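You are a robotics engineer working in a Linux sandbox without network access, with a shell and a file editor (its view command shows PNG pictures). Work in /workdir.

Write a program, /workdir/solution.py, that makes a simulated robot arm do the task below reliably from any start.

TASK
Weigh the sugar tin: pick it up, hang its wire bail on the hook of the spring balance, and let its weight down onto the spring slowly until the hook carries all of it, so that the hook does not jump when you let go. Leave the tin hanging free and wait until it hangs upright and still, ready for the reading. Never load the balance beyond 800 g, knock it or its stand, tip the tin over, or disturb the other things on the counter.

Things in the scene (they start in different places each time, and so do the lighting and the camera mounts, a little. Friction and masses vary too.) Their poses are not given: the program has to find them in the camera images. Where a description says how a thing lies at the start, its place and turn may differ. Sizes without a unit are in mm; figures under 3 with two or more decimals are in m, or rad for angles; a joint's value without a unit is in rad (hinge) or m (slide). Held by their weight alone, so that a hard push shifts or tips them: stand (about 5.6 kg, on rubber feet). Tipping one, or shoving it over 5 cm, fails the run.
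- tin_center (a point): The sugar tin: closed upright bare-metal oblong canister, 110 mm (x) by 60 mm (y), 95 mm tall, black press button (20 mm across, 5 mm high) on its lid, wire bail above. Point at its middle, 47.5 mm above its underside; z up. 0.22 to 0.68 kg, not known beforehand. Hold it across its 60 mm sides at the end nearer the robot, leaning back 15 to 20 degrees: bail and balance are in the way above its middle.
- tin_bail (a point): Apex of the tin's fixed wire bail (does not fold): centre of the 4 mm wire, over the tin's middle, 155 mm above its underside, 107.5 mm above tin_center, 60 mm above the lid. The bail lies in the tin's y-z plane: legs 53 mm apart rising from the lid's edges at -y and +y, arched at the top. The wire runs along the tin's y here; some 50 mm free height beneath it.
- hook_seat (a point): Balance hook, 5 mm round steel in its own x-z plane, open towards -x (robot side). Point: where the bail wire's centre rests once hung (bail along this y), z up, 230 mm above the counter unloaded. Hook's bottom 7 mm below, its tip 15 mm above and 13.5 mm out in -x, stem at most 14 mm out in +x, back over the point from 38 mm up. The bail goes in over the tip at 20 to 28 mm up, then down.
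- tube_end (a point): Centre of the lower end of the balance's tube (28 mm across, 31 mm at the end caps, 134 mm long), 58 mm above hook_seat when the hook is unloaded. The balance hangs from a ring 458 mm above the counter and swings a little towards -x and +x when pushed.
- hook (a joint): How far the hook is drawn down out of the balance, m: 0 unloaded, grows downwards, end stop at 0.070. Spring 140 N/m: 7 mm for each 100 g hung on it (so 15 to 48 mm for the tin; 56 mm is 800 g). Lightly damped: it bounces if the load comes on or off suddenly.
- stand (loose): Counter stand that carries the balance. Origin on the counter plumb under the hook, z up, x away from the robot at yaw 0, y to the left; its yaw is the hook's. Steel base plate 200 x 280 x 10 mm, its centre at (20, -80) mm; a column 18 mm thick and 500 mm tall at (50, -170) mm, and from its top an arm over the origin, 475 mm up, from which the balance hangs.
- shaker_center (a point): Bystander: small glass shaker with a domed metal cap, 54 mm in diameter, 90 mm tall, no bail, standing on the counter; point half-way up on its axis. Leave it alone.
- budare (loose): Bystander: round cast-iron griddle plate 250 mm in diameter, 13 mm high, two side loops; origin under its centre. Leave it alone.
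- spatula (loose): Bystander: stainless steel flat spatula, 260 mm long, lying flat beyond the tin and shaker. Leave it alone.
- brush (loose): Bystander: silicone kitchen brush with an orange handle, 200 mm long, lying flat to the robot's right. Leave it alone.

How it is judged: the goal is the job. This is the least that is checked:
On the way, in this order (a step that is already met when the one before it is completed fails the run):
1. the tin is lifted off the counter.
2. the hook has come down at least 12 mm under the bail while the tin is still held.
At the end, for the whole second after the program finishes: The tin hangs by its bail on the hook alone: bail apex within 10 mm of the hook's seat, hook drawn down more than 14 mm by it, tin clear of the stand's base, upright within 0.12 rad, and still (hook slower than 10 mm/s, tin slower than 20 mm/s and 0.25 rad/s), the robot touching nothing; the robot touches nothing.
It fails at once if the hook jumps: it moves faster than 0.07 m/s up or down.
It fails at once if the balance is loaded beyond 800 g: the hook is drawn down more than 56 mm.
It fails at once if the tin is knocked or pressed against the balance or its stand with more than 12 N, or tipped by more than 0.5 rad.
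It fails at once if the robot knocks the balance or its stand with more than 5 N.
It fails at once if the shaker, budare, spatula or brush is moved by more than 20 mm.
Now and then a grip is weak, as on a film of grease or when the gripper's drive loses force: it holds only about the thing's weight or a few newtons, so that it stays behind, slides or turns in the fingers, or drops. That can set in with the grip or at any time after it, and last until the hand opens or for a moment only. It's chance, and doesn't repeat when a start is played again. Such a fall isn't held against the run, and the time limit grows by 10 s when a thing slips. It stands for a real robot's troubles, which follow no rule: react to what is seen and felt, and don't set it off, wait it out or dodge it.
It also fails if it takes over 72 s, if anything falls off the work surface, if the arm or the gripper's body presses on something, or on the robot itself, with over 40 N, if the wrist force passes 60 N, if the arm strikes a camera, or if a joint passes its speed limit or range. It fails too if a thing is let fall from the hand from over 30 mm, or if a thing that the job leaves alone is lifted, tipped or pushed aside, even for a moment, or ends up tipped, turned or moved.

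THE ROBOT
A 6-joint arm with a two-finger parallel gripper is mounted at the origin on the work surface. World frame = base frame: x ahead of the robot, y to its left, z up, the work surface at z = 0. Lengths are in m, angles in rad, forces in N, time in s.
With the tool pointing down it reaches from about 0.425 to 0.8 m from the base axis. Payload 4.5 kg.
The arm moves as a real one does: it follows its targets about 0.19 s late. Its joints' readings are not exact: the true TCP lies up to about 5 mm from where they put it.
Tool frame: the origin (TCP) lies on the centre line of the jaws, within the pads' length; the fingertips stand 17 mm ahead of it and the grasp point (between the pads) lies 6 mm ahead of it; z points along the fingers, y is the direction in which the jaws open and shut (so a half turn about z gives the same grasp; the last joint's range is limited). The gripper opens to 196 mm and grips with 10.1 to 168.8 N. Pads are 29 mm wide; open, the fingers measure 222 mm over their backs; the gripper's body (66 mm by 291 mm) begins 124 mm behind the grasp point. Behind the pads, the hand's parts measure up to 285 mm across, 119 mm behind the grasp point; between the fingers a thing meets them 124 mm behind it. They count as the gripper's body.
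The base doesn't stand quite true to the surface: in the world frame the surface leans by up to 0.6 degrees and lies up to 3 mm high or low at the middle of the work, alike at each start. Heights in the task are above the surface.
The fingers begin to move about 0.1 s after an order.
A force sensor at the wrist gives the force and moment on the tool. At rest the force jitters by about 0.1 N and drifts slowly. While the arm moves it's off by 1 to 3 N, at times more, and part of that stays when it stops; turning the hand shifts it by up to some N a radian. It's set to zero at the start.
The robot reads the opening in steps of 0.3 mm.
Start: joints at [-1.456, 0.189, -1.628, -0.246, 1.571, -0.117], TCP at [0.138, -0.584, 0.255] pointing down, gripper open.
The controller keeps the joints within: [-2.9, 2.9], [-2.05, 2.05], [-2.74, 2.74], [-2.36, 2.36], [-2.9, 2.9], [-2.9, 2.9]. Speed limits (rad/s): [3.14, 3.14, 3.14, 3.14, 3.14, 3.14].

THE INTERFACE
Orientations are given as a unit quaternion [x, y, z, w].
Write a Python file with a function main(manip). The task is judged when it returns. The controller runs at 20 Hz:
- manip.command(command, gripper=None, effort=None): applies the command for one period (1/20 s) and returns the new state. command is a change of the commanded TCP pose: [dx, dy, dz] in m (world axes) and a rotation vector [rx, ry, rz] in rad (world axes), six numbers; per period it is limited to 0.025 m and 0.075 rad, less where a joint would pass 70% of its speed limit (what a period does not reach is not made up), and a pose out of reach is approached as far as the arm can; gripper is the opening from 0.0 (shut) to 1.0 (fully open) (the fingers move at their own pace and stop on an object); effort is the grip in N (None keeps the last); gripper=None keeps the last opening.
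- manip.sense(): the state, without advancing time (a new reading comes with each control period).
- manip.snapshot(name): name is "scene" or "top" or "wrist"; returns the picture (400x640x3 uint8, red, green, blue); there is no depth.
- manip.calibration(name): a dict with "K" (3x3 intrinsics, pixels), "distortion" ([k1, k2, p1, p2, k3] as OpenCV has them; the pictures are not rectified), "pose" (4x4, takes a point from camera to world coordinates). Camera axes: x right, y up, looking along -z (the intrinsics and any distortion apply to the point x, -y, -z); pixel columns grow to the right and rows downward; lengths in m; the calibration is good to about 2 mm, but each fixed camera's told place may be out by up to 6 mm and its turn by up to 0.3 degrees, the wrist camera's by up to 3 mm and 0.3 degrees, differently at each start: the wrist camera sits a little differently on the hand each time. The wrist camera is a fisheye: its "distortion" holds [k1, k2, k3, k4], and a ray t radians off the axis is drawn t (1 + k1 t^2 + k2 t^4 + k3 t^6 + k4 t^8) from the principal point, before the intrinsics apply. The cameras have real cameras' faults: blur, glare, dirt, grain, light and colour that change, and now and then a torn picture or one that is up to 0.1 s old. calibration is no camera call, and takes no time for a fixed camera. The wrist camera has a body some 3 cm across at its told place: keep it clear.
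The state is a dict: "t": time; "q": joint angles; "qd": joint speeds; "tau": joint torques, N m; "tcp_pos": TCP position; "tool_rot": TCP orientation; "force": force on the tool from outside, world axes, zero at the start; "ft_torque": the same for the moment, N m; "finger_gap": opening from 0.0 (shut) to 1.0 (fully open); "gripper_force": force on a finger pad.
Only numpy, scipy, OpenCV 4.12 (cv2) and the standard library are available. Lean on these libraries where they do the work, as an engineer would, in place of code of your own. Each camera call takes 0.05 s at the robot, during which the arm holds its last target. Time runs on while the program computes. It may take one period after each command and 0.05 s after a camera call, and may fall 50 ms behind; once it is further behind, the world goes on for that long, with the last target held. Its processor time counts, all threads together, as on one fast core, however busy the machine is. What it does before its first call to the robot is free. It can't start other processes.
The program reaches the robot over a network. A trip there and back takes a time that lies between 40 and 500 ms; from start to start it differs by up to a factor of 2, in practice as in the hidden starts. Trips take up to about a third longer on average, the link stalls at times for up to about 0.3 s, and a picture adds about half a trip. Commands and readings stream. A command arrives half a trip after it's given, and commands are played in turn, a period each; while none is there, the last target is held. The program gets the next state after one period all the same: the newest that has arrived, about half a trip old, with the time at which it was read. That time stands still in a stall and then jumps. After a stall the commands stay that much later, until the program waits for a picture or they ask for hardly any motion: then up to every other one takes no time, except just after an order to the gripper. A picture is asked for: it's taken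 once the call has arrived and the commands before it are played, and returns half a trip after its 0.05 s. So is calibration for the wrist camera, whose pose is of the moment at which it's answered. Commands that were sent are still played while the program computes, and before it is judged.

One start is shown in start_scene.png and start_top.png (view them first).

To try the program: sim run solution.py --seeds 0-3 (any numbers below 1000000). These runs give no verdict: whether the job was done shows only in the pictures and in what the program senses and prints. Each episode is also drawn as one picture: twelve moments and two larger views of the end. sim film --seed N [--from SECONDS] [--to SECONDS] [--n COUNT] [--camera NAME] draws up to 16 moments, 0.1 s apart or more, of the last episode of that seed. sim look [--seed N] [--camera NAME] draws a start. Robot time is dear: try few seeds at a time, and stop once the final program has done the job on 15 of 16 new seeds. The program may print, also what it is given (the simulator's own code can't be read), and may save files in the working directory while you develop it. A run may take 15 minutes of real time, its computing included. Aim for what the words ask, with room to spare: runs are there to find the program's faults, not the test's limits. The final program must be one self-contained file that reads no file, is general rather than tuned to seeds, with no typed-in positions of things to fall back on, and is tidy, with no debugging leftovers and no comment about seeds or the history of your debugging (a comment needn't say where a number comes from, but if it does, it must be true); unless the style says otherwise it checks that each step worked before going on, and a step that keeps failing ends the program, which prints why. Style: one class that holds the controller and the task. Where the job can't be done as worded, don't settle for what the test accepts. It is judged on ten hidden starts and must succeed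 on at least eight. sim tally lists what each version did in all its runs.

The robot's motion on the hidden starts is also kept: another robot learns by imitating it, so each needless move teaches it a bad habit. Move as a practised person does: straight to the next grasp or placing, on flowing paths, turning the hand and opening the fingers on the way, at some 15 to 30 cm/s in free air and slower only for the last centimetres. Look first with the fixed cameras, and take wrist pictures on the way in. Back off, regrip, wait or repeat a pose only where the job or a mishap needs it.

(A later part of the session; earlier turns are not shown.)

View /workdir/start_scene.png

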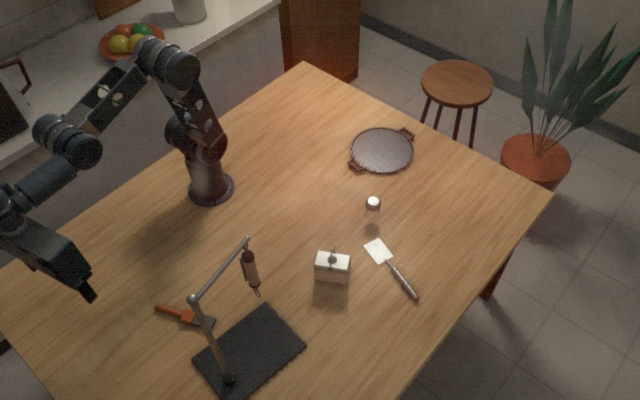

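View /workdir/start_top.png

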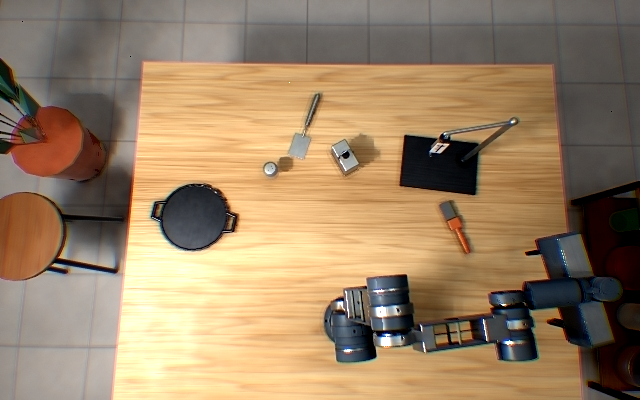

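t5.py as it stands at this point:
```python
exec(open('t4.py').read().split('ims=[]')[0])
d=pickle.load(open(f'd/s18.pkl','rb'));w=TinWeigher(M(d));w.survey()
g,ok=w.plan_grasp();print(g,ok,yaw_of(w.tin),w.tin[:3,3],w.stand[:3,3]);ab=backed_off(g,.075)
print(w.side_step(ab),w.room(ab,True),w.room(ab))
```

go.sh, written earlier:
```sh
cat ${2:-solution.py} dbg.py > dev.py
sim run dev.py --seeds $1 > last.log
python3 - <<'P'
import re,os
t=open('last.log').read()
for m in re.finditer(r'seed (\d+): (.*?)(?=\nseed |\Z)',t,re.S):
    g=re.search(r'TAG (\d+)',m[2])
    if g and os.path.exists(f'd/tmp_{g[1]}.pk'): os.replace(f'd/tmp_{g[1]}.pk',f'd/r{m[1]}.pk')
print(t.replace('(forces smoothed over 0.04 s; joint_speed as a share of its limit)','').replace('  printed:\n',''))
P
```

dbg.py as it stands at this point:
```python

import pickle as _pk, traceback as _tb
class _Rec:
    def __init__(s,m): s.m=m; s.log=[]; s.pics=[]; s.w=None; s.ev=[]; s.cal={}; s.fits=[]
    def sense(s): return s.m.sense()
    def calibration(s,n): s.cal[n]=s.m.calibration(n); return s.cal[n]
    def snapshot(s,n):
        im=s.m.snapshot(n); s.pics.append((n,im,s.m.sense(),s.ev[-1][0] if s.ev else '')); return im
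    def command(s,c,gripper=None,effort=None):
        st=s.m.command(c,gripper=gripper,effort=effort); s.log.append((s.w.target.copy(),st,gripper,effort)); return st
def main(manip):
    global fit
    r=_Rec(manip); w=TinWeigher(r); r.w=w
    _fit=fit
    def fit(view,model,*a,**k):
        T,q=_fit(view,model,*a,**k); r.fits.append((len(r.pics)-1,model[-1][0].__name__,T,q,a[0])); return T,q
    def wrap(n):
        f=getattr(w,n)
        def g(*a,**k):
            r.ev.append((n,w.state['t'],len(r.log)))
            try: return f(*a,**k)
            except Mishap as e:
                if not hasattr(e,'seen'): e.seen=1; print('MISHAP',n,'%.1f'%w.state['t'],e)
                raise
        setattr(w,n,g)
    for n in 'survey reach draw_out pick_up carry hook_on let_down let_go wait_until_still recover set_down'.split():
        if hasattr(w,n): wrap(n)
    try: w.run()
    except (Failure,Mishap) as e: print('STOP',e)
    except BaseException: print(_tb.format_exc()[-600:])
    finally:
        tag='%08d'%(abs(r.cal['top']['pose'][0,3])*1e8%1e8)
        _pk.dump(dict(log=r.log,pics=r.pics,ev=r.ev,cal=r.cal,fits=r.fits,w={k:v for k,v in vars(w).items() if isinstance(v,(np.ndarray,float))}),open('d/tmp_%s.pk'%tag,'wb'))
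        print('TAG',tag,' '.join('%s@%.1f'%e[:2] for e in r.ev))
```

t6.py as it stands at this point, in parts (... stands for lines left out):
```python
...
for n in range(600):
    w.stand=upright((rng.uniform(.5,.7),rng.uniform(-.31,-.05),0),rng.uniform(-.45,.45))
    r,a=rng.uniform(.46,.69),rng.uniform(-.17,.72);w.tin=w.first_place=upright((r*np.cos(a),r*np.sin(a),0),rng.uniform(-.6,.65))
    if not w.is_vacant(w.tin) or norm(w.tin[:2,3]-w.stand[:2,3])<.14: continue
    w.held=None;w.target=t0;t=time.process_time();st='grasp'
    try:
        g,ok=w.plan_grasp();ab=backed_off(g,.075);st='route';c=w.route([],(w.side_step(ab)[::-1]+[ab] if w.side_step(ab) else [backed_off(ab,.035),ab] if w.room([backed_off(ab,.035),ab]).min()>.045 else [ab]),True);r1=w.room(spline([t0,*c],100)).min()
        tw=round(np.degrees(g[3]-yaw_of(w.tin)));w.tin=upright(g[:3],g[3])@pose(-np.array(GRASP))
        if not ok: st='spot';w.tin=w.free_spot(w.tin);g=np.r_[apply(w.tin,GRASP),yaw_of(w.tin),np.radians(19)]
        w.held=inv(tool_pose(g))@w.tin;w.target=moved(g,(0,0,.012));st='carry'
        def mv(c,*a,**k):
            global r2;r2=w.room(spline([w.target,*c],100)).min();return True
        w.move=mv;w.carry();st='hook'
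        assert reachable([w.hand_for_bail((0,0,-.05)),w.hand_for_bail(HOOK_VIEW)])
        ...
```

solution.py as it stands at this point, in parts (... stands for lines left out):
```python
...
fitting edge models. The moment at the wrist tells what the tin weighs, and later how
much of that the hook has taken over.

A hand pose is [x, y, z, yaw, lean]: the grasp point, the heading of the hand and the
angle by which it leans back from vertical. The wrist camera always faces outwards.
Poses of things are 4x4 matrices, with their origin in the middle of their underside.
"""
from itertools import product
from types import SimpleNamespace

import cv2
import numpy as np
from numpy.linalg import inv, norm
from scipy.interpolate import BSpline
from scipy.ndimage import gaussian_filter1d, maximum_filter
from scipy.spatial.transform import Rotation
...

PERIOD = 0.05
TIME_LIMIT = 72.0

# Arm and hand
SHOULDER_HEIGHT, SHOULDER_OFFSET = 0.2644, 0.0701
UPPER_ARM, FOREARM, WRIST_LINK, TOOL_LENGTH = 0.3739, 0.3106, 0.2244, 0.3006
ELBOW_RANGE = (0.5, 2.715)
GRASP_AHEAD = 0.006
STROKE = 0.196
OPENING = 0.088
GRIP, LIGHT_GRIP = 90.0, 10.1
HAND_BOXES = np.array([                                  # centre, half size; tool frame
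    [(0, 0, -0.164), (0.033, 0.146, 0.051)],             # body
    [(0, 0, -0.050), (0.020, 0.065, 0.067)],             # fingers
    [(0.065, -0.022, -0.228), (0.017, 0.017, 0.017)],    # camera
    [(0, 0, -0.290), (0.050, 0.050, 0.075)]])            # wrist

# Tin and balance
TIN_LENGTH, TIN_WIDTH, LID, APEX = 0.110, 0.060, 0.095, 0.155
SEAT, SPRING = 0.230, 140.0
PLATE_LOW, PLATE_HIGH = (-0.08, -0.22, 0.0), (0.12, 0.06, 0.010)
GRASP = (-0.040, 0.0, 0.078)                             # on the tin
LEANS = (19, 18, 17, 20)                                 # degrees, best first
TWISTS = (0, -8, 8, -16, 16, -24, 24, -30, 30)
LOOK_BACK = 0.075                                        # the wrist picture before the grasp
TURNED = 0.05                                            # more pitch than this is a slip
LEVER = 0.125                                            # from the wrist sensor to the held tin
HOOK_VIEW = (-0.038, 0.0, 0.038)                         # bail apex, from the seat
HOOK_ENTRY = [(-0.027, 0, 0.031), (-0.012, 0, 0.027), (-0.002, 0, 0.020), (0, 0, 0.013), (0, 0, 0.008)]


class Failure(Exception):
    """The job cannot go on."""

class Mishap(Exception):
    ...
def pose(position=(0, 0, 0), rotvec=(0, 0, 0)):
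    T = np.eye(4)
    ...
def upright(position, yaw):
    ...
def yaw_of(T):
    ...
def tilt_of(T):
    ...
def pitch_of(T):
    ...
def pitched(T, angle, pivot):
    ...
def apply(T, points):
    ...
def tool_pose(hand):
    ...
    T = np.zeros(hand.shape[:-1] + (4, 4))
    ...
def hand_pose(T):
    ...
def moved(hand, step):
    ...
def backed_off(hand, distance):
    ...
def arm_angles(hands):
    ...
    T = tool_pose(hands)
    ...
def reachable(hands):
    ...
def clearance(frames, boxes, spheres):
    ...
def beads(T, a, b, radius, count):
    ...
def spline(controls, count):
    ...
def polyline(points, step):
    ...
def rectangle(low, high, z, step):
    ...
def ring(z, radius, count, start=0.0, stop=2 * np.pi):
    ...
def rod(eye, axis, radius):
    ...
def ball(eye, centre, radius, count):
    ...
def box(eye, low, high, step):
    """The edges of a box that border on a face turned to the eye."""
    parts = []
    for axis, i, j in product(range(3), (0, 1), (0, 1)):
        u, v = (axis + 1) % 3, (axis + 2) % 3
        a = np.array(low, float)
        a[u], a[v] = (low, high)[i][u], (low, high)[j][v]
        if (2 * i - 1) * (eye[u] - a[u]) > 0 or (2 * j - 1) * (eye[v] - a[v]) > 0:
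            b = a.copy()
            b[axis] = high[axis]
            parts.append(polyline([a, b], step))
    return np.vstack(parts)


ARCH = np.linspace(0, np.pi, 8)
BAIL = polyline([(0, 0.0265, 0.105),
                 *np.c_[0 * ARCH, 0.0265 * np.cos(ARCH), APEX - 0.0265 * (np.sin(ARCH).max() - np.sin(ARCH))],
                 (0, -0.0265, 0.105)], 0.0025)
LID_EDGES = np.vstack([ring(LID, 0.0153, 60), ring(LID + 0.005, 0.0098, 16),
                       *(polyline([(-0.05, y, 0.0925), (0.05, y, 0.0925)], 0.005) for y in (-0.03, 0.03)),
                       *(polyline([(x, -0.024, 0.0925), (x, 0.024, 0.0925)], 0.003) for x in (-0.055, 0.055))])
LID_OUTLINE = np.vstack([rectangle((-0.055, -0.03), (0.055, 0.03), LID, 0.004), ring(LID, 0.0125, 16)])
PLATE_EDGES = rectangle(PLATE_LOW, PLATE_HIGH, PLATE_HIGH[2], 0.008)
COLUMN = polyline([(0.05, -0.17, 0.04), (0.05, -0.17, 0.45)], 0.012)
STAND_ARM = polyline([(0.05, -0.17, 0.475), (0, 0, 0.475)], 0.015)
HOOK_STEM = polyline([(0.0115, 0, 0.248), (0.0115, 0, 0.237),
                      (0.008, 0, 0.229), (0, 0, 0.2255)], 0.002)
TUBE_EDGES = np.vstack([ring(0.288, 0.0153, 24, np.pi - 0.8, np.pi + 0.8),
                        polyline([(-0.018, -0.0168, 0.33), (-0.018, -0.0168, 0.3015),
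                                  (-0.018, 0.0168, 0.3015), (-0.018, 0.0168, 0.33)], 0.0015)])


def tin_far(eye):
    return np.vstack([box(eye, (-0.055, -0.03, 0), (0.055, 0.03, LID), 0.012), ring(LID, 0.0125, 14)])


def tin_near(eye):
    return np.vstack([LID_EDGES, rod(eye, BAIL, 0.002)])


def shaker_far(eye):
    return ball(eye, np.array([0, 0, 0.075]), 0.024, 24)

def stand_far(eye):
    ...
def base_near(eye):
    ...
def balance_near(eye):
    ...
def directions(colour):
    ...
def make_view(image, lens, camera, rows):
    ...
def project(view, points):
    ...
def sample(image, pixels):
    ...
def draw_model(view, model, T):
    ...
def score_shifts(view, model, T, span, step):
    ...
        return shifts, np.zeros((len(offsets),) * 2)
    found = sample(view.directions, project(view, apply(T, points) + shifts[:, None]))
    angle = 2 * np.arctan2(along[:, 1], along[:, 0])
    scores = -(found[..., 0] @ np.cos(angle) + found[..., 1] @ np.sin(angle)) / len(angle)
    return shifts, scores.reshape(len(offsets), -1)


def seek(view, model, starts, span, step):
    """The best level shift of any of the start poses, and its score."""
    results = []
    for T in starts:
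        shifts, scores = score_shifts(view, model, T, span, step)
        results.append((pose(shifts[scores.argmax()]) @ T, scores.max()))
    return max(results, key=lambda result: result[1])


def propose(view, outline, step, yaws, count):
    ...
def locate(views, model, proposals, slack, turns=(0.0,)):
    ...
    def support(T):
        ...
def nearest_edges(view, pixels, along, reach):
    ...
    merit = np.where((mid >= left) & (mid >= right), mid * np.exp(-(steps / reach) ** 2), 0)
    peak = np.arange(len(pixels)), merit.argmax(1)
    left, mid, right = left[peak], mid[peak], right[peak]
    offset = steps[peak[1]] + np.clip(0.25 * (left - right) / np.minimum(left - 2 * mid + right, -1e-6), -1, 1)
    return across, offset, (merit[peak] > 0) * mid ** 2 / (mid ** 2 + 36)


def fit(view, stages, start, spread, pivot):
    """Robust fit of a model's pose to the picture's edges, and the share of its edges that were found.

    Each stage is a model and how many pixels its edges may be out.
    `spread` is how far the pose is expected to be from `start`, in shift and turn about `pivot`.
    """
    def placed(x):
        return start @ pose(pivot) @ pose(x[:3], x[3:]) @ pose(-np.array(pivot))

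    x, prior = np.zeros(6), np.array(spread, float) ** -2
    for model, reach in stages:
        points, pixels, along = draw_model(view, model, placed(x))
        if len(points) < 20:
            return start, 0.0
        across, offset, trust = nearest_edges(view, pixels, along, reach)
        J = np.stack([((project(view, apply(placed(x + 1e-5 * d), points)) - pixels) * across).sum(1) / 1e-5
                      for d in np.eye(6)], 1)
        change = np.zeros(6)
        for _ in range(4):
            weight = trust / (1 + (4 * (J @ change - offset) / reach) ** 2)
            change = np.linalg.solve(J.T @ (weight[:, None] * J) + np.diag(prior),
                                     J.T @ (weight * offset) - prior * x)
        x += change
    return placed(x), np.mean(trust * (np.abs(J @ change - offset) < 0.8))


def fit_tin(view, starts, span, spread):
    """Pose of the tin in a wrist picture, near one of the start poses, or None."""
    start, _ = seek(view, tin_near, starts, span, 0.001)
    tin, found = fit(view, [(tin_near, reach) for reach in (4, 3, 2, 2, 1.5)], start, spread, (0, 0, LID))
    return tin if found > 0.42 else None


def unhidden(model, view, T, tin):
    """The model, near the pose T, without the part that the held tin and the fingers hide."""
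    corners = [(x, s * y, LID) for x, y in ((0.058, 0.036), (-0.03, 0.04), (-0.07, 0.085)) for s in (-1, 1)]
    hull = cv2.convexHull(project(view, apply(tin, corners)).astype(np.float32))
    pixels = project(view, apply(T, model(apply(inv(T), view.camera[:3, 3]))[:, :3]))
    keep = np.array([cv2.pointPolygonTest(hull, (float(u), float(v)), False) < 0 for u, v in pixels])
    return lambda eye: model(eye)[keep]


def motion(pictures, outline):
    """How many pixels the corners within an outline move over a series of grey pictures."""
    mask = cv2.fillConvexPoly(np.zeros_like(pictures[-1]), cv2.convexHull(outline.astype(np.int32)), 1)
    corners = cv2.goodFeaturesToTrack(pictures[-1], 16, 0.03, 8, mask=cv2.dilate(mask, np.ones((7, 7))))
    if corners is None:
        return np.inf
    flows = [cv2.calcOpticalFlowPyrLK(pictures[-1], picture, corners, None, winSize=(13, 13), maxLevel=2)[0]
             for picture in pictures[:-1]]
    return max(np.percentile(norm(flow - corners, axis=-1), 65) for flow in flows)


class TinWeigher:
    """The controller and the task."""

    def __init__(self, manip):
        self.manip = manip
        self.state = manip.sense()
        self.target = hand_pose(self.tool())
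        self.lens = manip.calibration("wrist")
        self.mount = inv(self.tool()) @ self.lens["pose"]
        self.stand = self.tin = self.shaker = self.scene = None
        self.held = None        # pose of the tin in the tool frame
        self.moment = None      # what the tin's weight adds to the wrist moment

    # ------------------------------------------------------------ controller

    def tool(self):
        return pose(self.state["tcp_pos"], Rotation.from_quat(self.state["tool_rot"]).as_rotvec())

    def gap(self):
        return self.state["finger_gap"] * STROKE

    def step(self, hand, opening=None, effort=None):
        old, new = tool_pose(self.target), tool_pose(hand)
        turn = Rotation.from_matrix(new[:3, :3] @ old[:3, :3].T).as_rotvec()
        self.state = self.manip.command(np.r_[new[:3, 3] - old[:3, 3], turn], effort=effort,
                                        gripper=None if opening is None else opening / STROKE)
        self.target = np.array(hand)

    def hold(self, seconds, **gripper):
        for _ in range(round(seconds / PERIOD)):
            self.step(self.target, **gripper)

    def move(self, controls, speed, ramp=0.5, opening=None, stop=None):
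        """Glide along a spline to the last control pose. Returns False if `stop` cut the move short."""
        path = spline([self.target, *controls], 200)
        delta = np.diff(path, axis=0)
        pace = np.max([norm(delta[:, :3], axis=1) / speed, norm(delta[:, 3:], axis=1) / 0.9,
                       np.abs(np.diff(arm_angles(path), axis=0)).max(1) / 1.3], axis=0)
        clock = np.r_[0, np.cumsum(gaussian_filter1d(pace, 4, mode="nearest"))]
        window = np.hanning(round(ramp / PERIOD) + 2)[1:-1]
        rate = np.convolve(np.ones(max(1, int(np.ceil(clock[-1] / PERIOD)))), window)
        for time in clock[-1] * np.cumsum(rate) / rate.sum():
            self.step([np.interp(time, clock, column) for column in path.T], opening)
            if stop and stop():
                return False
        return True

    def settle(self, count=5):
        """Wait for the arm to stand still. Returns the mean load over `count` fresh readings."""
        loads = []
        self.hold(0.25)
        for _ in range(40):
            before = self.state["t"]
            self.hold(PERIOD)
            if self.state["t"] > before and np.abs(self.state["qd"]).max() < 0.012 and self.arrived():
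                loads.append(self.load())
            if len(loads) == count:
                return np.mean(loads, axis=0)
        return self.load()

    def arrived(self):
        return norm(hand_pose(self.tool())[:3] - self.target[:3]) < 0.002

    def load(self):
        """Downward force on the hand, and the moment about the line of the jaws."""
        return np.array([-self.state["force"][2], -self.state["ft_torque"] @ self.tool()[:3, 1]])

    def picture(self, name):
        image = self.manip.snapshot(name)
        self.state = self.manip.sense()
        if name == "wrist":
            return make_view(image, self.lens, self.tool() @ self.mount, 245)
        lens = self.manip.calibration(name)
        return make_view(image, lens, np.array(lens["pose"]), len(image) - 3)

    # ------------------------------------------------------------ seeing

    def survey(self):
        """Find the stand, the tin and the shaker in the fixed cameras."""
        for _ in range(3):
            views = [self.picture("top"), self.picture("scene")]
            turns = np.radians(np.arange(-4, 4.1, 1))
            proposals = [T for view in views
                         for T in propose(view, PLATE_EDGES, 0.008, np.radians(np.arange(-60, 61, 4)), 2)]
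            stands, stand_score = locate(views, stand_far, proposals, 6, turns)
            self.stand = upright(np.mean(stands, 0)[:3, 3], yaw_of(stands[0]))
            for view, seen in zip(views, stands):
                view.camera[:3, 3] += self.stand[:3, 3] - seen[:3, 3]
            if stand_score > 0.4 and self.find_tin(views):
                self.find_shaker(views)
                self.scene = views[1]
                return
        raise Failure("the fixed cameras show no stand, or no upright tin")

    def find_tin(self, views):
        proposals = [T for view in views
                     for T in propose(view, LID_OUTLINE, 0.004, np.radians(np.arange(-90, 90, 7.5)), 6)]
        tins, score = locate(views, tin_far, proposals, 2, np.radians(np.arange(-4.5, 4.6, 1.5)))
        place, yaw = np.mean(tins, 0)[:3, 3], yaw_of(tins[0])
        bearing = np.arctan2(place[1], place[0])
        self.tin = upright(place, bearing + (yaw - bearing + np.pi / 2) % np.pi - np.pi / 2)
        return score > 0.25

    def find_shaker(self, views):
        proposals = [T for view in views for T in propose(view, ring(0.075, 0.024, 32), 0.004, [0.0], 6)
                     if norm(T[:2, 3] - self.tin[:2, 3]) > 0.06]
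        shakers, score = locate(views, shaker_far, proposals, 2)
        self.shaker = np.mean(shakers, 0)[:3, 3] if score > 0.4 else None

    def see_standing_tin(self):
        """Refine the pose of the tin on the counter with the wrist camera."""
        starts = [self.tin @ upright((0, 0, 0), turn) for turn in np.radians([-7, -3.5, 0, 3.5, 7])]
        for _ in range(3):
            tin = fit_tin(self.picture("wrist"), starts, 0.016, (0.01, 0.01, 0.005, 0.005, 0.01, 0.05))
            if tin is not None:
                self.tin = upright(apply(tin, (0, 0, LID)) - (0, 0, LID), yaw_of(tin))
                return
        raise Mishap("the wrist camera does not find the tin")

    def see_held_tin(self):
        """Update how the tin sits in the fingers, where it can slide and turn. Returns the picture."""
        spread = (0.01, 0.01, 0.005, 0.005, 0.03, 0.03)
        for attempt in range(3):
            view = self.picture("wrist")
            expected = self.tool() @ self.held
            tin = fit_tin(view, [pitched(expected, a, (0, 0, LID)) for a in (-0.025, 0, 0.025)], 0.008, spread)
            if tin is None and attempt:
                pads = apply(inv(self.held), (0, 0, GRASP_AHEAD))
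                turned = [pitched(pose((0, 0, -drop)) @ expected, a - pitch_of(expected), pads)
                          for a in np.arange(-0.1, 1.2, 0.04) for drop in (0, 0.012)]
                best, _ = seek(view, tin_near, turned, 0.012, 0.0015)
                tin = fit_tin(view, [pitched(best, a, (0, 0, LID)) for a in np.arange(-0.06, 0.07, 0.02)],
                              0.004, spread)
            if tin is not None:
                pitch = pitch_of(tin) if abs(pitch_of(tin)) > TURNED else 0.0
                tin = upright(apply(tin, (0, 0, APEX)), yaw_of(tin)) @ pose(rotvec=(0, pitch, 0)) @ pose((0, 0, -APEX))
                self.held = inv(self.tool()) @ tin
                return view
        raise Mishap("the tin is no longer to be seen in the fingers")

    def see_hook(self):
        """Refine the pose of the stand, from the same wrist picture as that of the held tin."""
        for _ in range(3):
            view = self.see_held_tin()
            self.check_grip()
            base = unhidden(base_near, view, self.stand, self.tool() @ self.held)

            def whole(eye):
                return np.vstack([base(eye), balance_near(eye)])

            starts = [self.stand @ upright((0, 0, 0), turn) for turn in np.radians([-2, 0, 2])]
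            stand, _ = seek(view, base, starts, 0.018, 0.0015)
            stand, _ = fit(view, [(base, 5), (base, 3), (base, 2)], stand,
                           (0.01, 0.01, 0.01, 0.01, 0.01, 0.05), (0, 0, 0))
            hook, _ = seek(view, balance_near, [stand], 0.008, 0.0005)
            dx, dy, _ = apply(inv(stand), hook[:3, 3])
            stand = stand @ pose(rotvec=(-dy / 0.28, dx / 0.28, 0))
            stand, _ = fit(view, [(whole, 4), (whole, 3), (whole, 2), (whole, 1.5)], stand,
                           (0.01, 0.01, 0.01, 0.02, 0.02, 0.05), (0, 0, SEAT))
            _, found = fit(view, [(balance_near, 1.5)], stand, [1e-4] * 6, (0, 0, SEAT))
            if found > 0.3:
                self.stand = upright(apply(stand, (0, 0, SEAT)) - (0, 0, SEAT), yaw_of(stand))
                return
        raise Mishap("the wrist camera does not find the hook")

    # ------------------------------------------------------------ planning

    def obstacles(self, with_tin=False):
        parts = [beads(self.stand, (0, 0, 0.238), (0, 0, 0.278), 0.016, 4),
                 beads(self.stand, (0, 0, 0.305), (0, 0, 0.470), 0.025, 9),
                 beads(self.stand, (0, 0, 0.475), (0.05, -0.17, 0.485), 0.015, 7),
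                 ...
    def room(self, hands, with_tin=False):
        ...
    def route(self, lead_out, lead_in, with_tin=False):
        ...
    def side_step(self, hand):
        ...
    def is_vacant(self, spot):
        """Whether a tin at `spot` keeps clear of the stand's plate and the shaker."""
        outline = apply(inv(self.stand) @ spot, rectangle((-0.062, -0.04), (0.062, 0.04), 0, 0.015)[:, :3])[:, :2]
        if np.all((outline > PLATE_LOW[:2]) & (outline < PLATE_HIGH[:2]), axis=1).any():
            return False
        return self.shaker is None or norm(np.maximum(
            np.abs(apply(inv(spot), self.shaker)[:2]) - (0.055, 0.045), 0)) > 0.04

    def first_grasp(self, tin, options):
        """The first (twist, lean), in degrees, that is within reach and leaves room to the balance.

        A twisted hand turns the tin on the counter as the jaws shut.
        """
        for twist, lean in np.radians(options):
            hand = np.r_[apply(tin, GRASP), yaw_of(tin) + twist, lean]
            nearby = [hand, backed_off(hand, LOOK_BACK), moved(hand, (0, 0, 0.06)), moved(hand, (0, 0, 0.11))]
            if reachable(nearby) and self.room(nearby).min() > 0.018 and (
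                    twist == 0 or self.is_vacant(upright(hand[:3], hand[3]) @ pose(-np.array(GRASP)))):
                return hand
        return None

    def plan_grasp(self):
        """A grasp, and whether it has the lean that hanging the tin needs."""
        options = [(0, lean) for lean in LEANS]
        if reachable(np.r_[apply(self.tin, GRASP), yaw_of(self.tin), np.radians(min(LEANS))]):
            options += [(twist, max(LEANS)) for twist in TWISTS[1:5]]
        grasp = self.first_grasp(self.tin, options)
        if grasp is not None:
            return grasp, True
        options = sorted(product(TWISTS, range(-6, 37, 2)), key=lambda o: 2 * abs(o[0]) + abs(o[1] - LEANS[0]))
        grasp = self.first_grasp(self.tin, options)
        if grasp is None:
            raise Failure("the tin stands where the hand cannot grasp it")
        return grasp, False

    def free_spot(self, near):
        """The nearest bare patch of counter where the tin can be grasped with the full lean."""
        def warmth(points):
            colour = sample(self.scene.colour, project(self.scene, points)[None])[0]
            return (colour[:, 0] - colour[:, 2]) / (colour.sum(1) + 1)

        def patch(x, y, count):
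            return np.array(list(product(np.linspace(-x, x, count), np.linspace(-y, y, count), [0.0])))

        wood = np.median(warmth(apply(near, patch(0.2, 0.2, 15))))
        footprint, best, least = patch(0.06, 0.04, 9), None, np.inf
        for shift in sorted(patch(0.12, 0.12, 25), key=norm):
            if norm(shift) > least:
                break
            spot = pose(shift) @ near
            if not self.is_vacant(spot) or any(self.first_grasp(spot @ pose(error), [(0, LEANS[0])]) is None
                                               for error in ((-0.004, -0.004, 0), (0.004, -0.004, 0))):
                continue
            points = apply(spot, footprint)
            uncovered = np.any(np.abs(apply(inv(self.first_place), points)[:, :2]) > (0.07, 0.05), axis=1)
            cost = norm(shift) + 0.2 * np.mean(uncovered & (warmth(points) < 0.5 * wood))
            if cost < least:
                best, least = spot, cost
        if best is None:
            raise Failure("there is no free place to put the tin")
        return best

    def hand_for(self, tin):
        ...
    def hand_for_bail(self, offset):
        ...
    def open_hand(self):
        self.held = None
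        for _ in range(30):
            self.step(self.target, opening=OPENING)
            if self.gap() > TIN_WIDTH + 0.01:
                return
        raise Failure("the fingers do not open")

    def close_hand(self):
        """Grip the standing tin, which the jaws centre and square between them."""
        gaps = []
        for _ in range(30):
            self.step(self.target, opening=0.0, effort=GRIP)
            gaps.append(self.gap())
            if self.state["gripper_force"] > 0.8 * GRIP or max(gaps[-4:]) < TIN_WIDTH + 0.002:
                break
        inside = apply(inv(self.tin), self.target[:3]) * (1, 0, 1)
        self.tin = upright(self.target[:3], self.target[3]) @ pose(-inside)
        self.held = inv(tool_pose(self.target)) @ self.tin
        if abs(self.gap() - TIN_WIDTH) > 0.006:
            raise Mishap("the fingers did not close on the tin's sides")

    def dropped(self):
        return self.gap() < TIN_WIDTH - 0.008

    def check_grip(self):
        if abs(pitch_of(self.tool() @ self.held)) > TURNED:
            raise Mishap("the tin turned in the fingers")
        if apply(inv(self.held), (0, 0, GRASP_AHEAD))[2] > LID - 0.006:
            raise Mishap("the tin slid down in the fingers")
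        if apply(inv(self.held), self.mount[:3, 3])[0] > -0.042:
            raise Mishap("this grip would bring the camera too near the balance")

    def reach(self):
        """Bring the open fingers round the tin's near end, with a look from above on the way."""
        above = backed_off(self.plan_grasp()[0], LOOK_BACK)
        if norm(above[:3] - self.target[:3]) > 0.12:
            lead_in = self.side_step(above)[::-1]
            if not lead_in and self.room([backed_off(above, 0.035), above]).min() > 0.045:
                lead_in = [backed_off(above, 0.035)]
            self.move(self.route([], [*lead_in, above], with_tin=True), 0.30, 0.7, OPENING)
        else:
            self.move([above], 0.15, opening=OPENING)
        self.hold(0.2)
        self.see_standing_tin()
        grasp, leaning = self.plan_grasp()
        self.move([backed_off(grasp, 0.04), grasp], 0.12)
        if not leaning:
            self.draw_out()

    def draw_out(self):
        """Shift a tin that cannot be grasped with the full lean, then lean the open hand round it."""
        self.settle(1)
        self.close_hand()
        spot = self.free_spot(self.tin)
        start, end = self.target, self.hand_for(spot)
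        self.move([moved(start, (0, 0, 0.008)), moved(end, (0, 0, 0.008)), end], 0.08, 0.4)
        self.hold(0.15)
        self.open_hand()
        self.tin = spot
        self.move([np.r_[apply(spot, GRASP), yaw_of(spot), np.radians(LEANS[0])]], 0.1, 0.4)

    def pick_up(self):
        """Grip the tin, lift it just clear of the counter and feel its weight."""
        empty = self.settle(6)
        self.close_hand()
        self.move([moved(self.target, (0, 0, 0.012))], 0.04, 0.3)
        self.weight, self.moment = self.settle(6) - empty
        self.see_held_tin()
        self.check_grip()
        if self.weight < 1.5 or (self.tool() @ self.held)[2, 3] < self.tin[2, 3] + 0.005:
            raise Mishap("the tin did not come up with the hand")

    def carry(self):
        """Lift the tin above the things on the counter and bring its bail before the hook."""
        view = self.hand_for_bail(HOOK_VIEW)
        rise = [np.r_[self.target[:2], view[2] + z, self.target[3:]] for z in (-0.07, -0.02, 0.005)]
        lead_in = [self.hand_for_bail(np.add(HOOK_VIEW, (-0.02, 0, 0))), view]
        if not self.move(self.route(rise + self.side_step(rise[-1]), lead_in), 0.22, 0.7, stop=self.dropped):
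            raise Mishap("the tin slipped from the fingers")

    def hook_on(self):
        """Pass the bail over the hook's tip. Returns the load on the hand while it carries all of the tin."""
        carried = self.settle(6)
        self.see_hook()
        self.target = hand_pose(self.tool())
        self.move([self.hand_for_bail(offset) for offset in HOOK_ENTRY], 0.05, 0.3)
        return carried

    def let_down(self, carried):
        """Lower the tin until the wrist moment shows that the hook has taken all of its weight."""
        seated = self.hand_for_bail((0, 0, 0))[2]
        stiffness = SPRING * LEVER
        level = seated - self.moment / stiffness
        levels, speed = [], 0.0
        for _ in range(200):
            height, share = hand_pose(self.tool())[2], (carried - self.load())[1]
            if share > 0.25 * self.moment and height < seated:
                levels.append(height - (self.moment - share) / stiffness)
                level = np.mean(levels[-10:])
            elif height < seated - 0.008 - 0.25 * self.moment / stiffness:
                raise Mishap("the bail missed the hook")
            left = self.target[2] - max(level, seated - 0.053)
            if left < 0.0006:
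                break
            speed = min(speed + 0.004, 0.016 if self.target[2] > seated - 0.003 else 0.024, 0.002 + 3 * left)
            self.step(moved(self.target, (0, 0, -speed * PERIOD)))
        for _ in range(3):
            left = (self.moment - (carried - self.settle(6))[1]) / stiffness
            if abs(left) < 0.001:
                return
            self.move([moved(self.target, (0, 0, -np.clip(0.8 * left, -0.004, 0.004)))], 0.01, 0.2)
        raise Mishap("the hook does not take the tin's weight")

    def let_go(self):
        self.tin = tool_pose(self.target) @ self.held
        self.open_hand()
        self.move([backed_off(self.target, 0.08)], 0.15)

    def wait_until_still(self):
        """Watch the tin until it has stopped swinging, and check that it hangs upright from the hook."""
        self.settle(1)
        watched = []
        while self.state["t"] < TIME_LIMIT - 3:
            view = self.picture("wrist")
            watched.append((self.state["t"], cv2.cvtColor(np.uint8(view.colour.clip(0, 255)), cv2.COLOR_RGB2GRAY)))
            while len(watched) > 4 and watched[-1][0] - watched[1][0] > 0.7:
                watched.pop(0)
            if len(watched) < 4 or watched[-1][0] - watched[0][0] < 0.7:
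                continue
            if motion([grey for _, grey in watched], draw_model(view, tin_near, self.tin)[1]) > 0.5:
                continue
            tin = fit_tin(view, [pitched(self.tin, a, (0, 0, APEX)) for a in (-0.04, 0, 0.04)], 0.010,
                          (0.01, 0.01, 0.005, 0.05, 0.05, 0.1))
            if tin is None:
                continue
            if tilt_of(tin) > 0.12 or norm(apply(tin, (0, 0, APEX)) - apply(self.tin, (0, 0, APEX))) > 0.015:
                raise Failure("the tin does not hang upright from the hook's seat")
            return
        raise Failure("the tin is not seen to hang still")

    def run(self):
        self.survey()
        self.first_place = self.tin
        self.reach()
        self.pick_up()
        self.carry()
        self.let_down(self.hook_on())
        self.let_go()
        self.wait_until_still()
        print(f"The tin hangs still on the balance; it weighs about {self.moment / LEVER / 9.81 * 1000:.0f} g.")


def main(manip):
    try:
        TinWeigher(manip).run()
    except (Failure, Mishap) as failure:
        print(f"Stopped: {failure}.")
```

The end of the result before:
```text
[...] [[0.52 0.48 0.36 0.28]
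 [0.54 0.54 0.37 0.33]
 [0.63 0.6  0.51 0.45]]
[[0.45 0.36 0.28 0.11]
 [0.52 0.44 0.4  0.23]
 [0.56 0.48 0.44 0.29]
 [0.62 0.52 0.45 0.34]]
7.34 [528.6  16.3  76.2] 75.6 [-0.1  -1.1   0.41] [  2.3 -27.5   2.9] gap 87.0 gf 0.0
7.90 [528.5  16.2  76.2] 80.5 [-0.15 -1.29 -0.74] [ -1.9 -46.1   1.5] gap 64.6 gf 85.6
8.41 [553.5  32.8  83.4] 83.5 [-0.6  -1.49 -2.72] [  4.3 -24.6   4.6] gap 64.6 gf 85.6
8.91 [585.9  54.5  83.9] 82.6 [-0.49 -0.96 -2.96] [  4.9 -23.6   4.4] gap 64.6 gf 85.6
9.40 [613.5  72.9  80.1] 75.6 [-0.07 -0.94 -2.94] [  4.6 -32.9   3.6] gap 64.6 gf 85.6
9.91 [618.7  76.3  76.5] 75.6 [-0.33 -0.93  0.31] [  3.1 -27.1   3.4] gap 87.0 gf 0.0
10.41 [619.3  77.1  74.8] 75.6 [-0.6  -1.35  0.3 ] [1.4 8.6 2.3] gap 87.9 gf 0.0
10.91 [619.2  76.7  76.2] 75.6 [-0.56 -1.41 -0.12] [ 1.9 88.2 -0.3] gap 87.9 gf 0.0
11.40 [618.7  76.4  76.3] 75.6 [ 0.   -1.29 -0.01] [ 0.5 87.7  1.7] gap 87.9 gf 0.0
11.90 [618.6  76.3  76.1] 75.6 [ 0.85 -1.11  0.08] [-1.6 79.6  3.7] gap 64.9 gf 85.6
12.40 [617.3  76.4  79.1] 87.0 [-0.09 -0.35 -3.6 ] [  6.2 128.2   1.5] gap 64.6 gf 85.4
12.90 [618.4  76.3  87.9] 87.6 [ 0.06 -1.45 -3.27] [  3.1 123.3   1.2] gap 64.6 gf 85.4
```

```bash
cd /workdir; python3 - <<'E'
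s=open('solution.py').read()
def rep(a,b):
    global s
    assert a in s,a
    s=s.replace(a,b)
def between(a,b,new):
    global s
    i=s.index(a);j=s.index(b,i);s=s[:i]+new+s[j:]
rep("ELBOW_RANGE = (0.5, 2.715)","ELBOW_RANGE = (0.5, 2.725)")
rep("TWISTS = (0, -8, 8, -16, 16, -24, 24, -30, 30)\n","")
rep("TURNED = 0.05 ","TURNED = 0.03 ")
rep("HOOK_VIEW = (-0.038,","HOOK_VIEW = (-0.043,")
rep('''def tin_near(eye):
    return np.vstack([LID_EDGES, rod(eye, BAIL, 0.002)])''','''def bail_near(eye):
    return rod(eye, BAIL, 0.002)


def tin_near(eye):
    return np.vstack([LID_EDGES, bail_near(eye)])''')
rep('''def seek(view''','''def agreement(view, model, T):
    return score_shifts(view, model, T, 0, 1)[1].item()


def seek(view''')
between("def fit(view","    def placed",'''def fit(view, model, start, spread, pivot, reaches):
    """Robust fit of a model's pose to the picture's edges, looking ever fewer pixels (`reaches`) around them.

    `spread` is how far the pose is expected to be from `start`, in shift and in turn about `pivot`.
    """
''')
rep("    for model, reach in stages:\n","    for reach in reaches:\n")
rep("            return start, 0.0\n","            return start\n")
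rep("    return placed(x), np.mean(trust * (np.abs(J @ change - offset) < 0.8))","    return placed(x)")
between("def fit_tin","def unhidden",'''def fit_tin(view, starts, span, spread):
    """Pose of the tin in a wrist picture, near one of the start poses, or None."""
    start, _ = seek(view, tin_near, starts, span, 0.0012)
    start, _ = seek(view, tin_near, [pitched(start, a, (0, 0, LID)) for a in (-0.04, -0.02, 0, 0.02, 0.04)],
                    0.0012, 0.0006)
    tin = fit(view, tin_near, start, spread, (0, 0, LID), (3, 3, 2, 2, 1.5))
    return tin if agreement(view, tin_near, tin) + agreement(view, bail_near, tin) > 0.64 else None


''')
rep("        self.stand = self.tin = self.shaker = self.scene = None\n","        self.stand = self.tin = self.first_place = self.shaker = self.scene = None\n")
rep("        self.moment = None      # what the tin's weight adds to the wrist moment","        self.moment = None      # what the tin's weight adds to the wrist moment")
between("    def move(self","    def settle",'''    def move(self, controls, speed, ramp=0.5, opening=None, stop=None):
        """Glide along a spline to the last control pose. Brakes and returns False as soon as `stop` holds."""
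        path = spline([self.target, *controls], 200)
        delta = np.diff(path, axis=0)
        pace = np.max([norm(delta[:, :3], axis=1) / speed, norm(delta[:, 3:], axis=1) / 0.9,
                       np.abs(np.diff(arm_angles(path), axis=0)).max(1) / 1.3], axis=0)
        clock = np.r_[0, np.cumsum(gaussian_filter1d(pace, 4, mode="nearest"))]
        window = np.hanning(round(ramp / PERIOD) + 2)[1:-1]
        ticks = np.convolve(np.ones(max(1, int(np.ceil(clock[-1] / PERIOD)))), window)
        time, throttle = 0.0, 1.0
        for tick in clock[-1] * ticks / ticks.sum():
            if throttle < 1 or (stop and stop()):
                throttle -= 0.25
            if throttle <= 0:
                break
            time += throttle * tick
            self.step([np.interp(time, clock, column) for column in path.T], opening)
        return throttle == 1

''')
between("    def see_standing_tin","    # ------------------------------------------------------------ planning",'''    def see_standing_tin(self, turns=(-0.12, -0.06, 0, 0.06, 0.12)):
        """Refine the pose of the tin on the counter with the wrist camera."""
        starts = [self.tin @ upright((0, 0, 0), turn) for turn in turns]
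        for span in (0.016, 0.016, 0.04):
            tin = fit_tin(self.picture("wrist"), starts, span, (0.01, 0.01, 0.005, 0.005, 0.01, 0.05))
            if tin is not None:
                self.tin = upright(apply(tin, (0, 0, LID)) - (0, 0, LID), yaw_of(tin))
                return
        raise Mishap("the wrist camera does not find the tin")

    def see_held_tin(self):
        """Update how the tin sits in the fingers, where it can slide and turn. Returns the picture."""
        pads = apply(inv(self.held), (0, 0, GRASP_AHEAD))
        for span, drops in ((0.006, [0]), (0.012, [0, 0.01]), (0.012, [0.005, 0.02])):
            view = self.picture("wrist")
            expected = self.tool() @ self.held
            starts = [pitched(pose((0, 0, -drop)) @ expected, pitch - pitch_of(expected), pads)
                      for pitch in np.arange(-0.02, 1.1, 0.06) for drop in drops]
            tin = fit_tin(view, starts, span, (0.01, 0.01, 0.005, 0.005, 0.03, 0.03))
            if tin is not None:
                level = upright(apply(tin, (0, 0, APEX)) - (0, 0, APEX), yaw_of(tin))
                pitch = pitch_of(tin) if pitch_of(tin) > TURNED else 0.0
                self.held = inv(self.tool()) @ pitched(level, pitch, (0, 0, APEX))
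                return view
        raise Mishap("the tin is no longer to be seen in the fingers")

    def see_hook(self):
        """Refine the pose of the stand, from the same wrist picture as that of the held tin."""
        for _ in range(3):
            view = self.see_held_tin()
            self.check_grip()
            base = unhidden(base_near, view, self.stand, self.tool() @ self.held)

            def whole(eye):
                return np.vstack([base(eye), balance_near(eye)])

            starts = [self.stand @ upright((0, 0, 0), turn) for turn in np.radians([-2, 0, 2])]
            stand, _ = seek(view, base, starts, 0.018, 0.0015)
            stand = fit(view, base, stand, (0.01, 0.01, 0.01, 0.01, 0.01, 0.05), (0, 0, 0), (5, 3, 2))
            # The plate says little about the stand's tilt; where the tube is seen settles that.
            balance, _ = seek(view, balance_near, [stand], 0.008, 0.0005)
            dx, dy, _ = apply(inv(stand), balance[:3, 3]) / TUBE_END
            stand = fit(view, whole, stand @ pose(rotvec=(-dy, dx, 0)), (0.01, 0.01, 0.01, 0.02, 0.02, 0.05),
                        (0, 0, SEAT), (4, 3, 2, 1.5))
            if min(agreement(view, base, stand), agreement(view, balance_near, stand)) > 0.3:
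                self.stand = upright(apply(stand, (0, 0, SEAT)) - (0, 0, SEAT), yaw_of(stand))
                return
        raise Mishap("the wrist camera does not find the hook")

''')
rep("SEAT, SPRING = 0.230, 140.0","SEAT, TUBE_END, SPRING = 0.230, 0.288, 140.0")
rep("ring(0.288,","ring(TUBE_END,")
between("    def first_grasp","    def free_spot",'''    def first_grasp(self, tin, options):
        """The first (twist, lean), in degrees, that is within reach and leaves room to the balance."""
        for twist, lean in np.radians(options):
            hand = np.r_[apply(tin, GRASP), yaw_of(tin) + twist, lean]
            nearby = [hand, backed_off(hand, LOOK_BACK), moved(hand, (0, 0, 0.06)), moved(hand, (0, 0, 0.11))]
            if reachable(nearby) and self.room(nearby).min() > 0.018:
                return hand
        return None

    def plan_grasp(self):
        """A grasp, and whether the tin can be hung with it. If not, it is good for shifting the tin."""
        grasp = self.first_grasp(self.tin, [(0, lean) for lean in LEANS])
        if grasp is not None:
            return grasp, True
        options = product(range(-24, 25, 8), range(-6, 41, 2))
        grasp = self.first_grasp(self.tin, sorted(options, key=lambda o: 3 * abs(o[0]) + abs(o[1] - LEANS[0])))
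        if grasp is None:
            raise Failure("the tin stands where the hand cannot grasp it")
        return grasp, False

''')
between("    def close_hand","    def check_grip",'''    def close_hand(self):
        """Grip the standing tin, which the jaws centre between them."""
        gaps = [self.gap()]
        for _ in range(30):
            self.step(self.target, opening=0.0, effort=GRIP)
            gaps.append(self.gap())
            if self.state["gripper_force"] > 0.8 * GRIP or max(gaps[-4:]) < TIN_WIDTH + 0.002:
                break
        self.tin = self.tin @ pose(apply(inv(self.tin), self.target[:3]) * (0, 1, 0))
        self.held = inv(tool_pose(self.target)) @ self.tin
        if self.dropped() or self.gap() > TIN_WIDTH + 0.002 + 0.035 * abs(self.target[3] - yaw_of(self.tin)):
            raise Mishap("the fingers did not close on the tin's sides")

    def dropped(self):
        return self.gap() < TIN_WIDTH - 0.008

    def grip_failing(self):
        return self.dropped() or self.state["gripper_force"] < 0.3 * GRIP

''')
between("    def reach(self","    def pick_up",'''    def reach(self):
        """Bring the open fingers round the tin's near end, with a look from above on the way."""
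        above = backed_off(self.plan_grasp()[0], LOOK_BACK)
        if norm(above[:3] - self.target[:3]) > 0.03:
            lead_in = self.side_step(above)[::-1]
            if not lead_in and self.room([backed_off(above, 0.035), above]).min() > 0.045:
                lead_in = [backed_off(above, 0.035)]
            self.move(self.route([], [*lead_in, above], with_tin=True), 0.30, 0.7, OPENING)
        self.hold(0.2)
        self.see_standing_tin()
        grasp, final = self.plan_grasp()
        self.move([backed_off(grasp, 0.04), grasp], 0.12)
        if not final:
            self.draw_out()

    def draw_out(self):
        """Shift a tin that cannot be grasped with the full lean, then lean the open hand round it."""
        spot = self.free_spot(self.tin)
        twist = self.target[3] - yaw_of(self.tin)
        self.settle(1)
        self.close_hand()
        start, end = self.target, self.hand_for(spot)
        self.move([moved(start, (0, 0, 0.008)), moved(end, (0, 0, 0.008)), end], 0.08, 0.4)
        self.hold(0.15)
        self.open_hand()
        self.tin = spot
        self.see_standing_tin(np.arange(min(twist, 0) - 0.06, max(twist, 0) + 0.07, 0.06))
        grasp, final = self.plan_grasp()
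        if not final:
            raise Mishap("the tin did not come along to its new place")
        self.move([grasp], 0.1, 0.4)

''')
between("    def pick_up","def main",'''    def pick_up(self):
        """Grip the tin, lift it just clear of the counter and feel its weight."""
        empty = self.settle(6)
        self.close_hand()
        self.move([moved(self.target, (0, 0, 0.012))], 0.04, 0.3)
        weight, self.moment = self.settle(6) - empty
        self.see_held_tin()
        self.check_grip()
        if weight < 1.5 or (self.tool() @ self.held)[2, 3] < self.tin[2, 3] + 0.005:
            raise Mishap("the tin did not come up with the hand")
        if abs(self.moment / LEVER - weight) > 1.0:
            raise Mishap("force and moment disagree about the tin's weight")

    def carry(self):
        """Lift the tin above the things on the counter and bring its bail before the hook."""
        view = self.hand_for_bail(HOOK_VIEW)
        rise = [np.r_[self.target[:2], view[2] + z, self.target[3:]] for z in (-0.07, -0.02, 0.005)]
        lead_in = [self.hand_for_bail(np.add(HOOK_VIEW, (-0.02, 0, 0))), view]
        if not self.move(self.route(rise + self.side_step(rise[-1]), lead_in), 0.22, 0.7, stop=self.grip_failing):
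            raise Mishap("the grip gave way")

    def hook_on(self):
        """Pass the bail over the hook's tip. Returns the load on the hand while it carries all of the tin."""
        carried = self.settle(6)
        self.see_hook()
        self.target = hand_pose(self.tool())
        self.move([self.hand_for_bail(offset) for offset in HOOK_ENTRY], 0.05, 0.3)
        return carried

    def let_down(self, carried):
        """Lower the tin until the wrist moment shows that the hook has taken all of its weight."""
        stiffness = SPRING * LEVER
        stretch = self.moment / stiffness
        seated = self.hand_for_bail((0, 0, 0))[2]
        self.hanging = self.stand @ pose((0, 0, SEAT - APEX - stretch))
        level, levels, speed = seated - stretch, [], 0.0
        while (left := self.target[2] - max(level, seated - 0.054)) > 0.0006:
            speed = min(speed + 0.004, 0.016 if self.target[2] > seated - 0.003 else 0.024, 0.002 + 3 * left)
            self.step(moved(self.target, (0, 0, -speed * PERIOD)))
            height, drawn = hand_pose(self.tool())[2], (carried - self.load())[1] / stiffness
            if drawn > 0.25 * stretch and height < seated + 0.004:
                levels.append(height + drawn - stretch)
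                level = np.mean(levels[-10:])
            elif not levels and height < seated - 0.008 - 0.25 * stretch:
                raise Mishap("the bail missed the hook")
        for _ in range(4):
            left = stretch - (carried - self.settle(6))[1] / stiffness
            if self.dropped():
                return
            if abs(self.target[2] - left - (seated - stretch)) > 0.006 and self.right_on_hook():
                return
            if abs(left) < 0.001:
                return
            self.move([moved(self.target, (0, 0, -np.clip(0.8 * left, -0.004, 0.004)))], 0.01, 0.2)
        if abs(left) > 0.002:
            raise Failure("the hook does not take the tin's weight")

    def right_on_hook(self):
        """If the tin has turned in the fingers while on the hook, bring it to where it would hang."""
        self.see_held_tin()
        if pitch_of(self.tool() @ self.held) < TURNED:
            return False
        if norm(apply(inv(self.hanging) @ self.tool() @ self.held, (0, 0, APEX))[:2]) > 0.045:
            raise Mishap("the bail missed the hook")
        hand = self.hand_for(self.hanging)
        while not reachable(hand) and hand[4] > self.target[4]:
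            hand[4] -= 0.02
        self.move([hand], 0.012)
        self.settle(1)
        return True

    def let_go(self):
        self.open_hand()
        self.move([backed_off(self.target, 0.08)], 0.15)

    def wait_until_still(self):
        """Watch the tin until it has stopped swinging, and check that it hangs upright from the hook."""
        self.settle(1)
        watched, misses = [], 0
        while self.state["t"] < TIME_LIMIT - 3 and misses < 20:
            view = self.picture("wrist")
            watched.append((self.state["t"], cv2.cvtColor(np.uint8(view.colour.clip(0, 255)), cv2.COLOR_RGB2GRAY)))
            while len(watched) > 4 and watched[-1][0] - watched[1][0] > 0.7:
                watched.pop(0)
            if len(watched) < 4 or watched[-1][0] - watched[0][0] < 0.7:
                continue
            if motion([grey for _, grey in watched], draw_model(view, tin_near, self.hanging)[1]) > 0.5:
                continue
            starts = [self.hanging @ upright((0, 0, 0), turn) for turn in (-0.08, 0, 0.08)]
            tin = fit_tin(view, starts, 0.010, (0.01, 0.01, 0.005, 0.05, 0.05, 0.1))
            if tin is not None and tilt_of(tin) < 0.12:
                return
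            misses += 1
        raise Failure("the tin is not seen to hang upright and still")

    # ------------------------------------------------------------ mishaps

    def set_down(self):
        """Stand a tin that has slipped in the fingers on the counter, rolling it off its low edge if need be."""
        with suppress(Mishap):
            self.see_held_tin()
        tin = self.tool() @ self.held
        pitch, pads = max(pitch_of(tin), 0.0), apply(inv(self.held), (0, 0, GRASP_AHEAD))
        spot, travel = self.tin, norm(self.target[:2] - apply(self.tin, pads)[:2]) > 0.02
        if travel:
            spot = self.free_spot(upright((*tin[:2, 3], self.tin[2, 3]), yaw_of(tin)), 0.24)
        roll = [np.r_[apply(pitched(spot, angle, (TIN_LENGTH / 2, 0, 0)), pads), self.target[3:]]
                for angle in np.linspace(pitch, 0, 4)]
        touch = moved(roll[0], (0, 0, 0.004))
        if travel:
            over = np.r_[touch[:2], max(self.target[2], touch[2] + 0.03), touch[3:]]
            clear = moved(self.target, -0.05 * self.stand[:3, 0] * (self.room(self.target)[0] < 0.04))
            self.move(self.route([clear], [over, over, touch]), 0.15, stop=self.dropped)
        elif self.target[2] > touch[2]:
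            self.move([touch], 0.08, stop=self.dropped)
        if not self.dropped():
            self.hold(0.15, effort=LIGHT_GRIP)
            self.move(roll, 0.03, 0.3, stop=lambda: self.load()[0] < -10)
            self.hold(0.25)
            self.tin = spot

    def recover(self):
        """Get the tin standing on the counter, the open hand clear of it, and its place known."""
        self.settle(1)
        if self.held is not None and not self.dropped():
            self.set_down()
        lost = self.held is None or self.dropped()
        self.open_hand()
        if self.target[2] < LID + 0.03 or self.room(self.target)[0] < 0.04:
            self.move([backed_off(self.target, LOOK_BACK)], 0.15)
        if lost:
            self.hold(0.5)
            if not self.find_tin(self.fixed_views()):
                raise Failure("the tin is lost, or no longer stands upright")

    def run(self):
        self.survey()
        for attempts_left in (3, 2, 1, 0):
            try:
                self.reach()
                self.pick_up()
                self.carry()
                self.let_down(self.hook_on())
                break
            except Mishap as mishap:
                print(f"Mishap: {mishap}.")
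                self.recover()
                if not attempts_left:
                    raise Failure(f"after four attempts, {mishap}") from None
        self.let_go()
        self.wait_until_still()
        print(f"The tin hangs still on the balance; it weighs about {self.moment / LEVER / 9.81 * 1000:.0f} g.")


''')
rep("except (Failure, Mishap) as failure","except Failure as failure")
rep("from itertools","from contextlib import suppress\nfrom itertools")
rep("        self.held = None        # pose","        self.hanging = None     # pose of the tin once the hook carries it\n        self.corrections = np.zeros((2, 3))     # of the fixed cameras' places\n        self.held = None        # pose")
between("    def survey","    def find_tin",'''    def fixed_views(self):
        views = [self.picture("top"), self.picture("scene")]
        for view, correction in zip(views, self.corrections):
            view.camera[:3, 3] += correction
        return views

    def survey(self):
        """Find the stand, the tin and the shaker in the fixed cameras, which are made to agree on the stand."""
        for _ in range(3):
            views = self.fixed_views()
            proposals = [T for view in views
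                         for T in propose(view, PLATE_EDGES, 0.008, np.radians(np.arange(-60, 61, 4)), 2)]
            stands, score = locate(views, stand_far, proposals, 6, np.radians(np.arange(-4, 4.1, 1)))
            if score < 0.4:
                continue
            self.stand = upright(np.mean(stands, 0)[:3, 3], yaw_of(stands[0]))
            for view, seen, correction in zip(views, stands, self.corrections):
                view.camera[:3, 3] += self.stand[:3, 3] - seen[:3, 3]
                correction += self.stand[:3, 3] - seen[:3, 3]
            if self.find_tin(views):
                self.find_shaker(views)
                self.first_place, self.scene = self.tin, views[1]
                return
        raise Failure("the fixed cameras show no stand, or no upright tin")

''')
rep("def free_spot(self, near):","def free_spot(self, near, span=0.12):")
rep("sorted(patch(0.12, 0.12, 25), key=norm)","sorted(patch(span, span, 25), key=norm)")
open('solution.py','w').write(s)

s=open('dbg.py').read()
s=s.replace("T,q=_fit(view,model,*a,**k); r.fits.append((len(r.pics)-1,model[-1][0].__name__,T,q,a[0])); return T,q","T=_fit(view,model,*a,**k); q=agreement(view,tin_near,T)+agreement(view,bail_near,T) if model is tin_near else agreement(view,balance_near if model.__name__=='whole' else model,T); r.fits.append((len(r.pics)-1,model.__name__,T,q,a[0])); return T")
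s=s.replace("        st=s.m.command(c,","        if INJ: gripper,effort=INJ(s,gripper,effort)\n        st=s.m.command(c,").replace("class _Rec","INJ=None\nclass _Rec")
s=s.replace("recover set_down","recover set_down right_on_hook")
open('dbg.py','w').write(s)
s=open('go.sh').read().replace("cat ${2:-solution.py} dbg.py","cat solution.py dbg.py $2");open('go.sh','w').write(s)
s=open('t6.py').read().replace("w.tin=upright(g[:3],g[3])@pose(-np.array(GRASP))","pass");open('t6.py','w').write(s)
E
export OMP_NUM_THREADS=1; python3 t6.py | tail; python3 t5.py
cat > inj1.py <<'E'

def INJ(s,g,e):
    # weakest grip from the first pick-up until the hand opens
    names=[x[0] for x in s.ev]
    if names.count('pick_up')==1 and names[-1] in('pick_up','carry','hook_on','recover','set_down') and g in (None,0.0): return g,10.1
    return g,e
E
bash go.sh 18,12 inj1.py; python3 st.py 18 12
```

```text
0.72 0.59 0.75 tight 0.01972747457432534 0.013447244238393902
Counter({(True, 0): 458, (False, 0): 78, (False, -8): 4, (False, 8): 4, (False, -16): 3}) 0.6612885300000002
0.68 0.52 0.62 [ 0.535  0.025  0.078  0.515 -0.035] False 0.23561944901923446 [0.574 0.034 0.   ] [ 0.528 -0.11   0.   ]
[array([ 0.488,  0.113,  0.153,  0.515, -0.035]), array([ 0.366,  0.044,  0.203,  0.515, -0.035])] [0.006] [0.022]
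seed 18: ran (32.1 s, 2.04 s of it while the program computed)
  peaks : {'wrist_N': 4.53, 'joint_speed': 0.44}
    MISHAP pick_up 13.5 the tin turned in the fingers
    Mishap: the tin turned in the fingers.
    The tin hangs still on the balance; it weighs about 291 g.
    TAG 16114237 survey@0.0 reach@0.4 draw_out@6.7 pick_up@10.8 recover@13.5 set_down@13.9 reach@16.3 pick_up@18.0 carry@20.3 hook_on@23.6 let_down@25.8 let_go@28.1 wait_until_still@29.4
seed 12: ran (29.03 s, 1.21 s of it while the program computed)
  peaks : {'wrist_N': 7.9, 'joint_speed': 0.3}
    MISHAP pick_up 9.1 the tin turned in the fingers
    Mishap: the tin turned in the fingers.
    The tin hangs still on the balance; it weighs about 658 g.
    TAG 16011080 survey@0.0 reach@0.3 pick_up@6.6 recover@9.1 set_down@9.4 reach@12.2 pick_up@13.8 carry@16.1 hook_on@19.2 let_down@21.4 let_go@24.9 wait_until_still@26.1
seed 12 drawn, picture: /workdir/pics/film_44_12.png
seed 18 drawn, picture: /workdir/pics/film_44_18.png
2 run

18 found tin_:1.09 tin_:1.03 tin_:0.92 tin_:0.90 tin_:0.99 tin_:0.93 tin_:0.88 <lam:0.72 whol:0.61 tin_:0.85 | pitch [-0.3, 0.4, 1.9, 1.9, -0.7, -0.7, -1.1, -1.4]
Traceback (most recent call last):
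  File "/workdir/st.py", line 14, in <module>
    print('   W %.2f m/L %.2f  contact-seated %.1f mm lever %.3f ext %.1f mm (=%.2f N) dF %.2f | release dF'%(w['weight'],w['moment']/LEVER,(zc-seated)*1e3,a/140,(zc-z[-1])*1e3,(zc-z[-1])*140,f0-f[-5:].mean()),av(after,'force')-av(before,'force'),'dM/L',(av(after,'ft_torque')-av(before,'ft_torque'))/LEVER,'maxbend %.3f'%-min(s['q'][2] for _,s,_,_ in L))
                                                                                                              ~^^^^^^^^^^
KeyError: 'weight'
```

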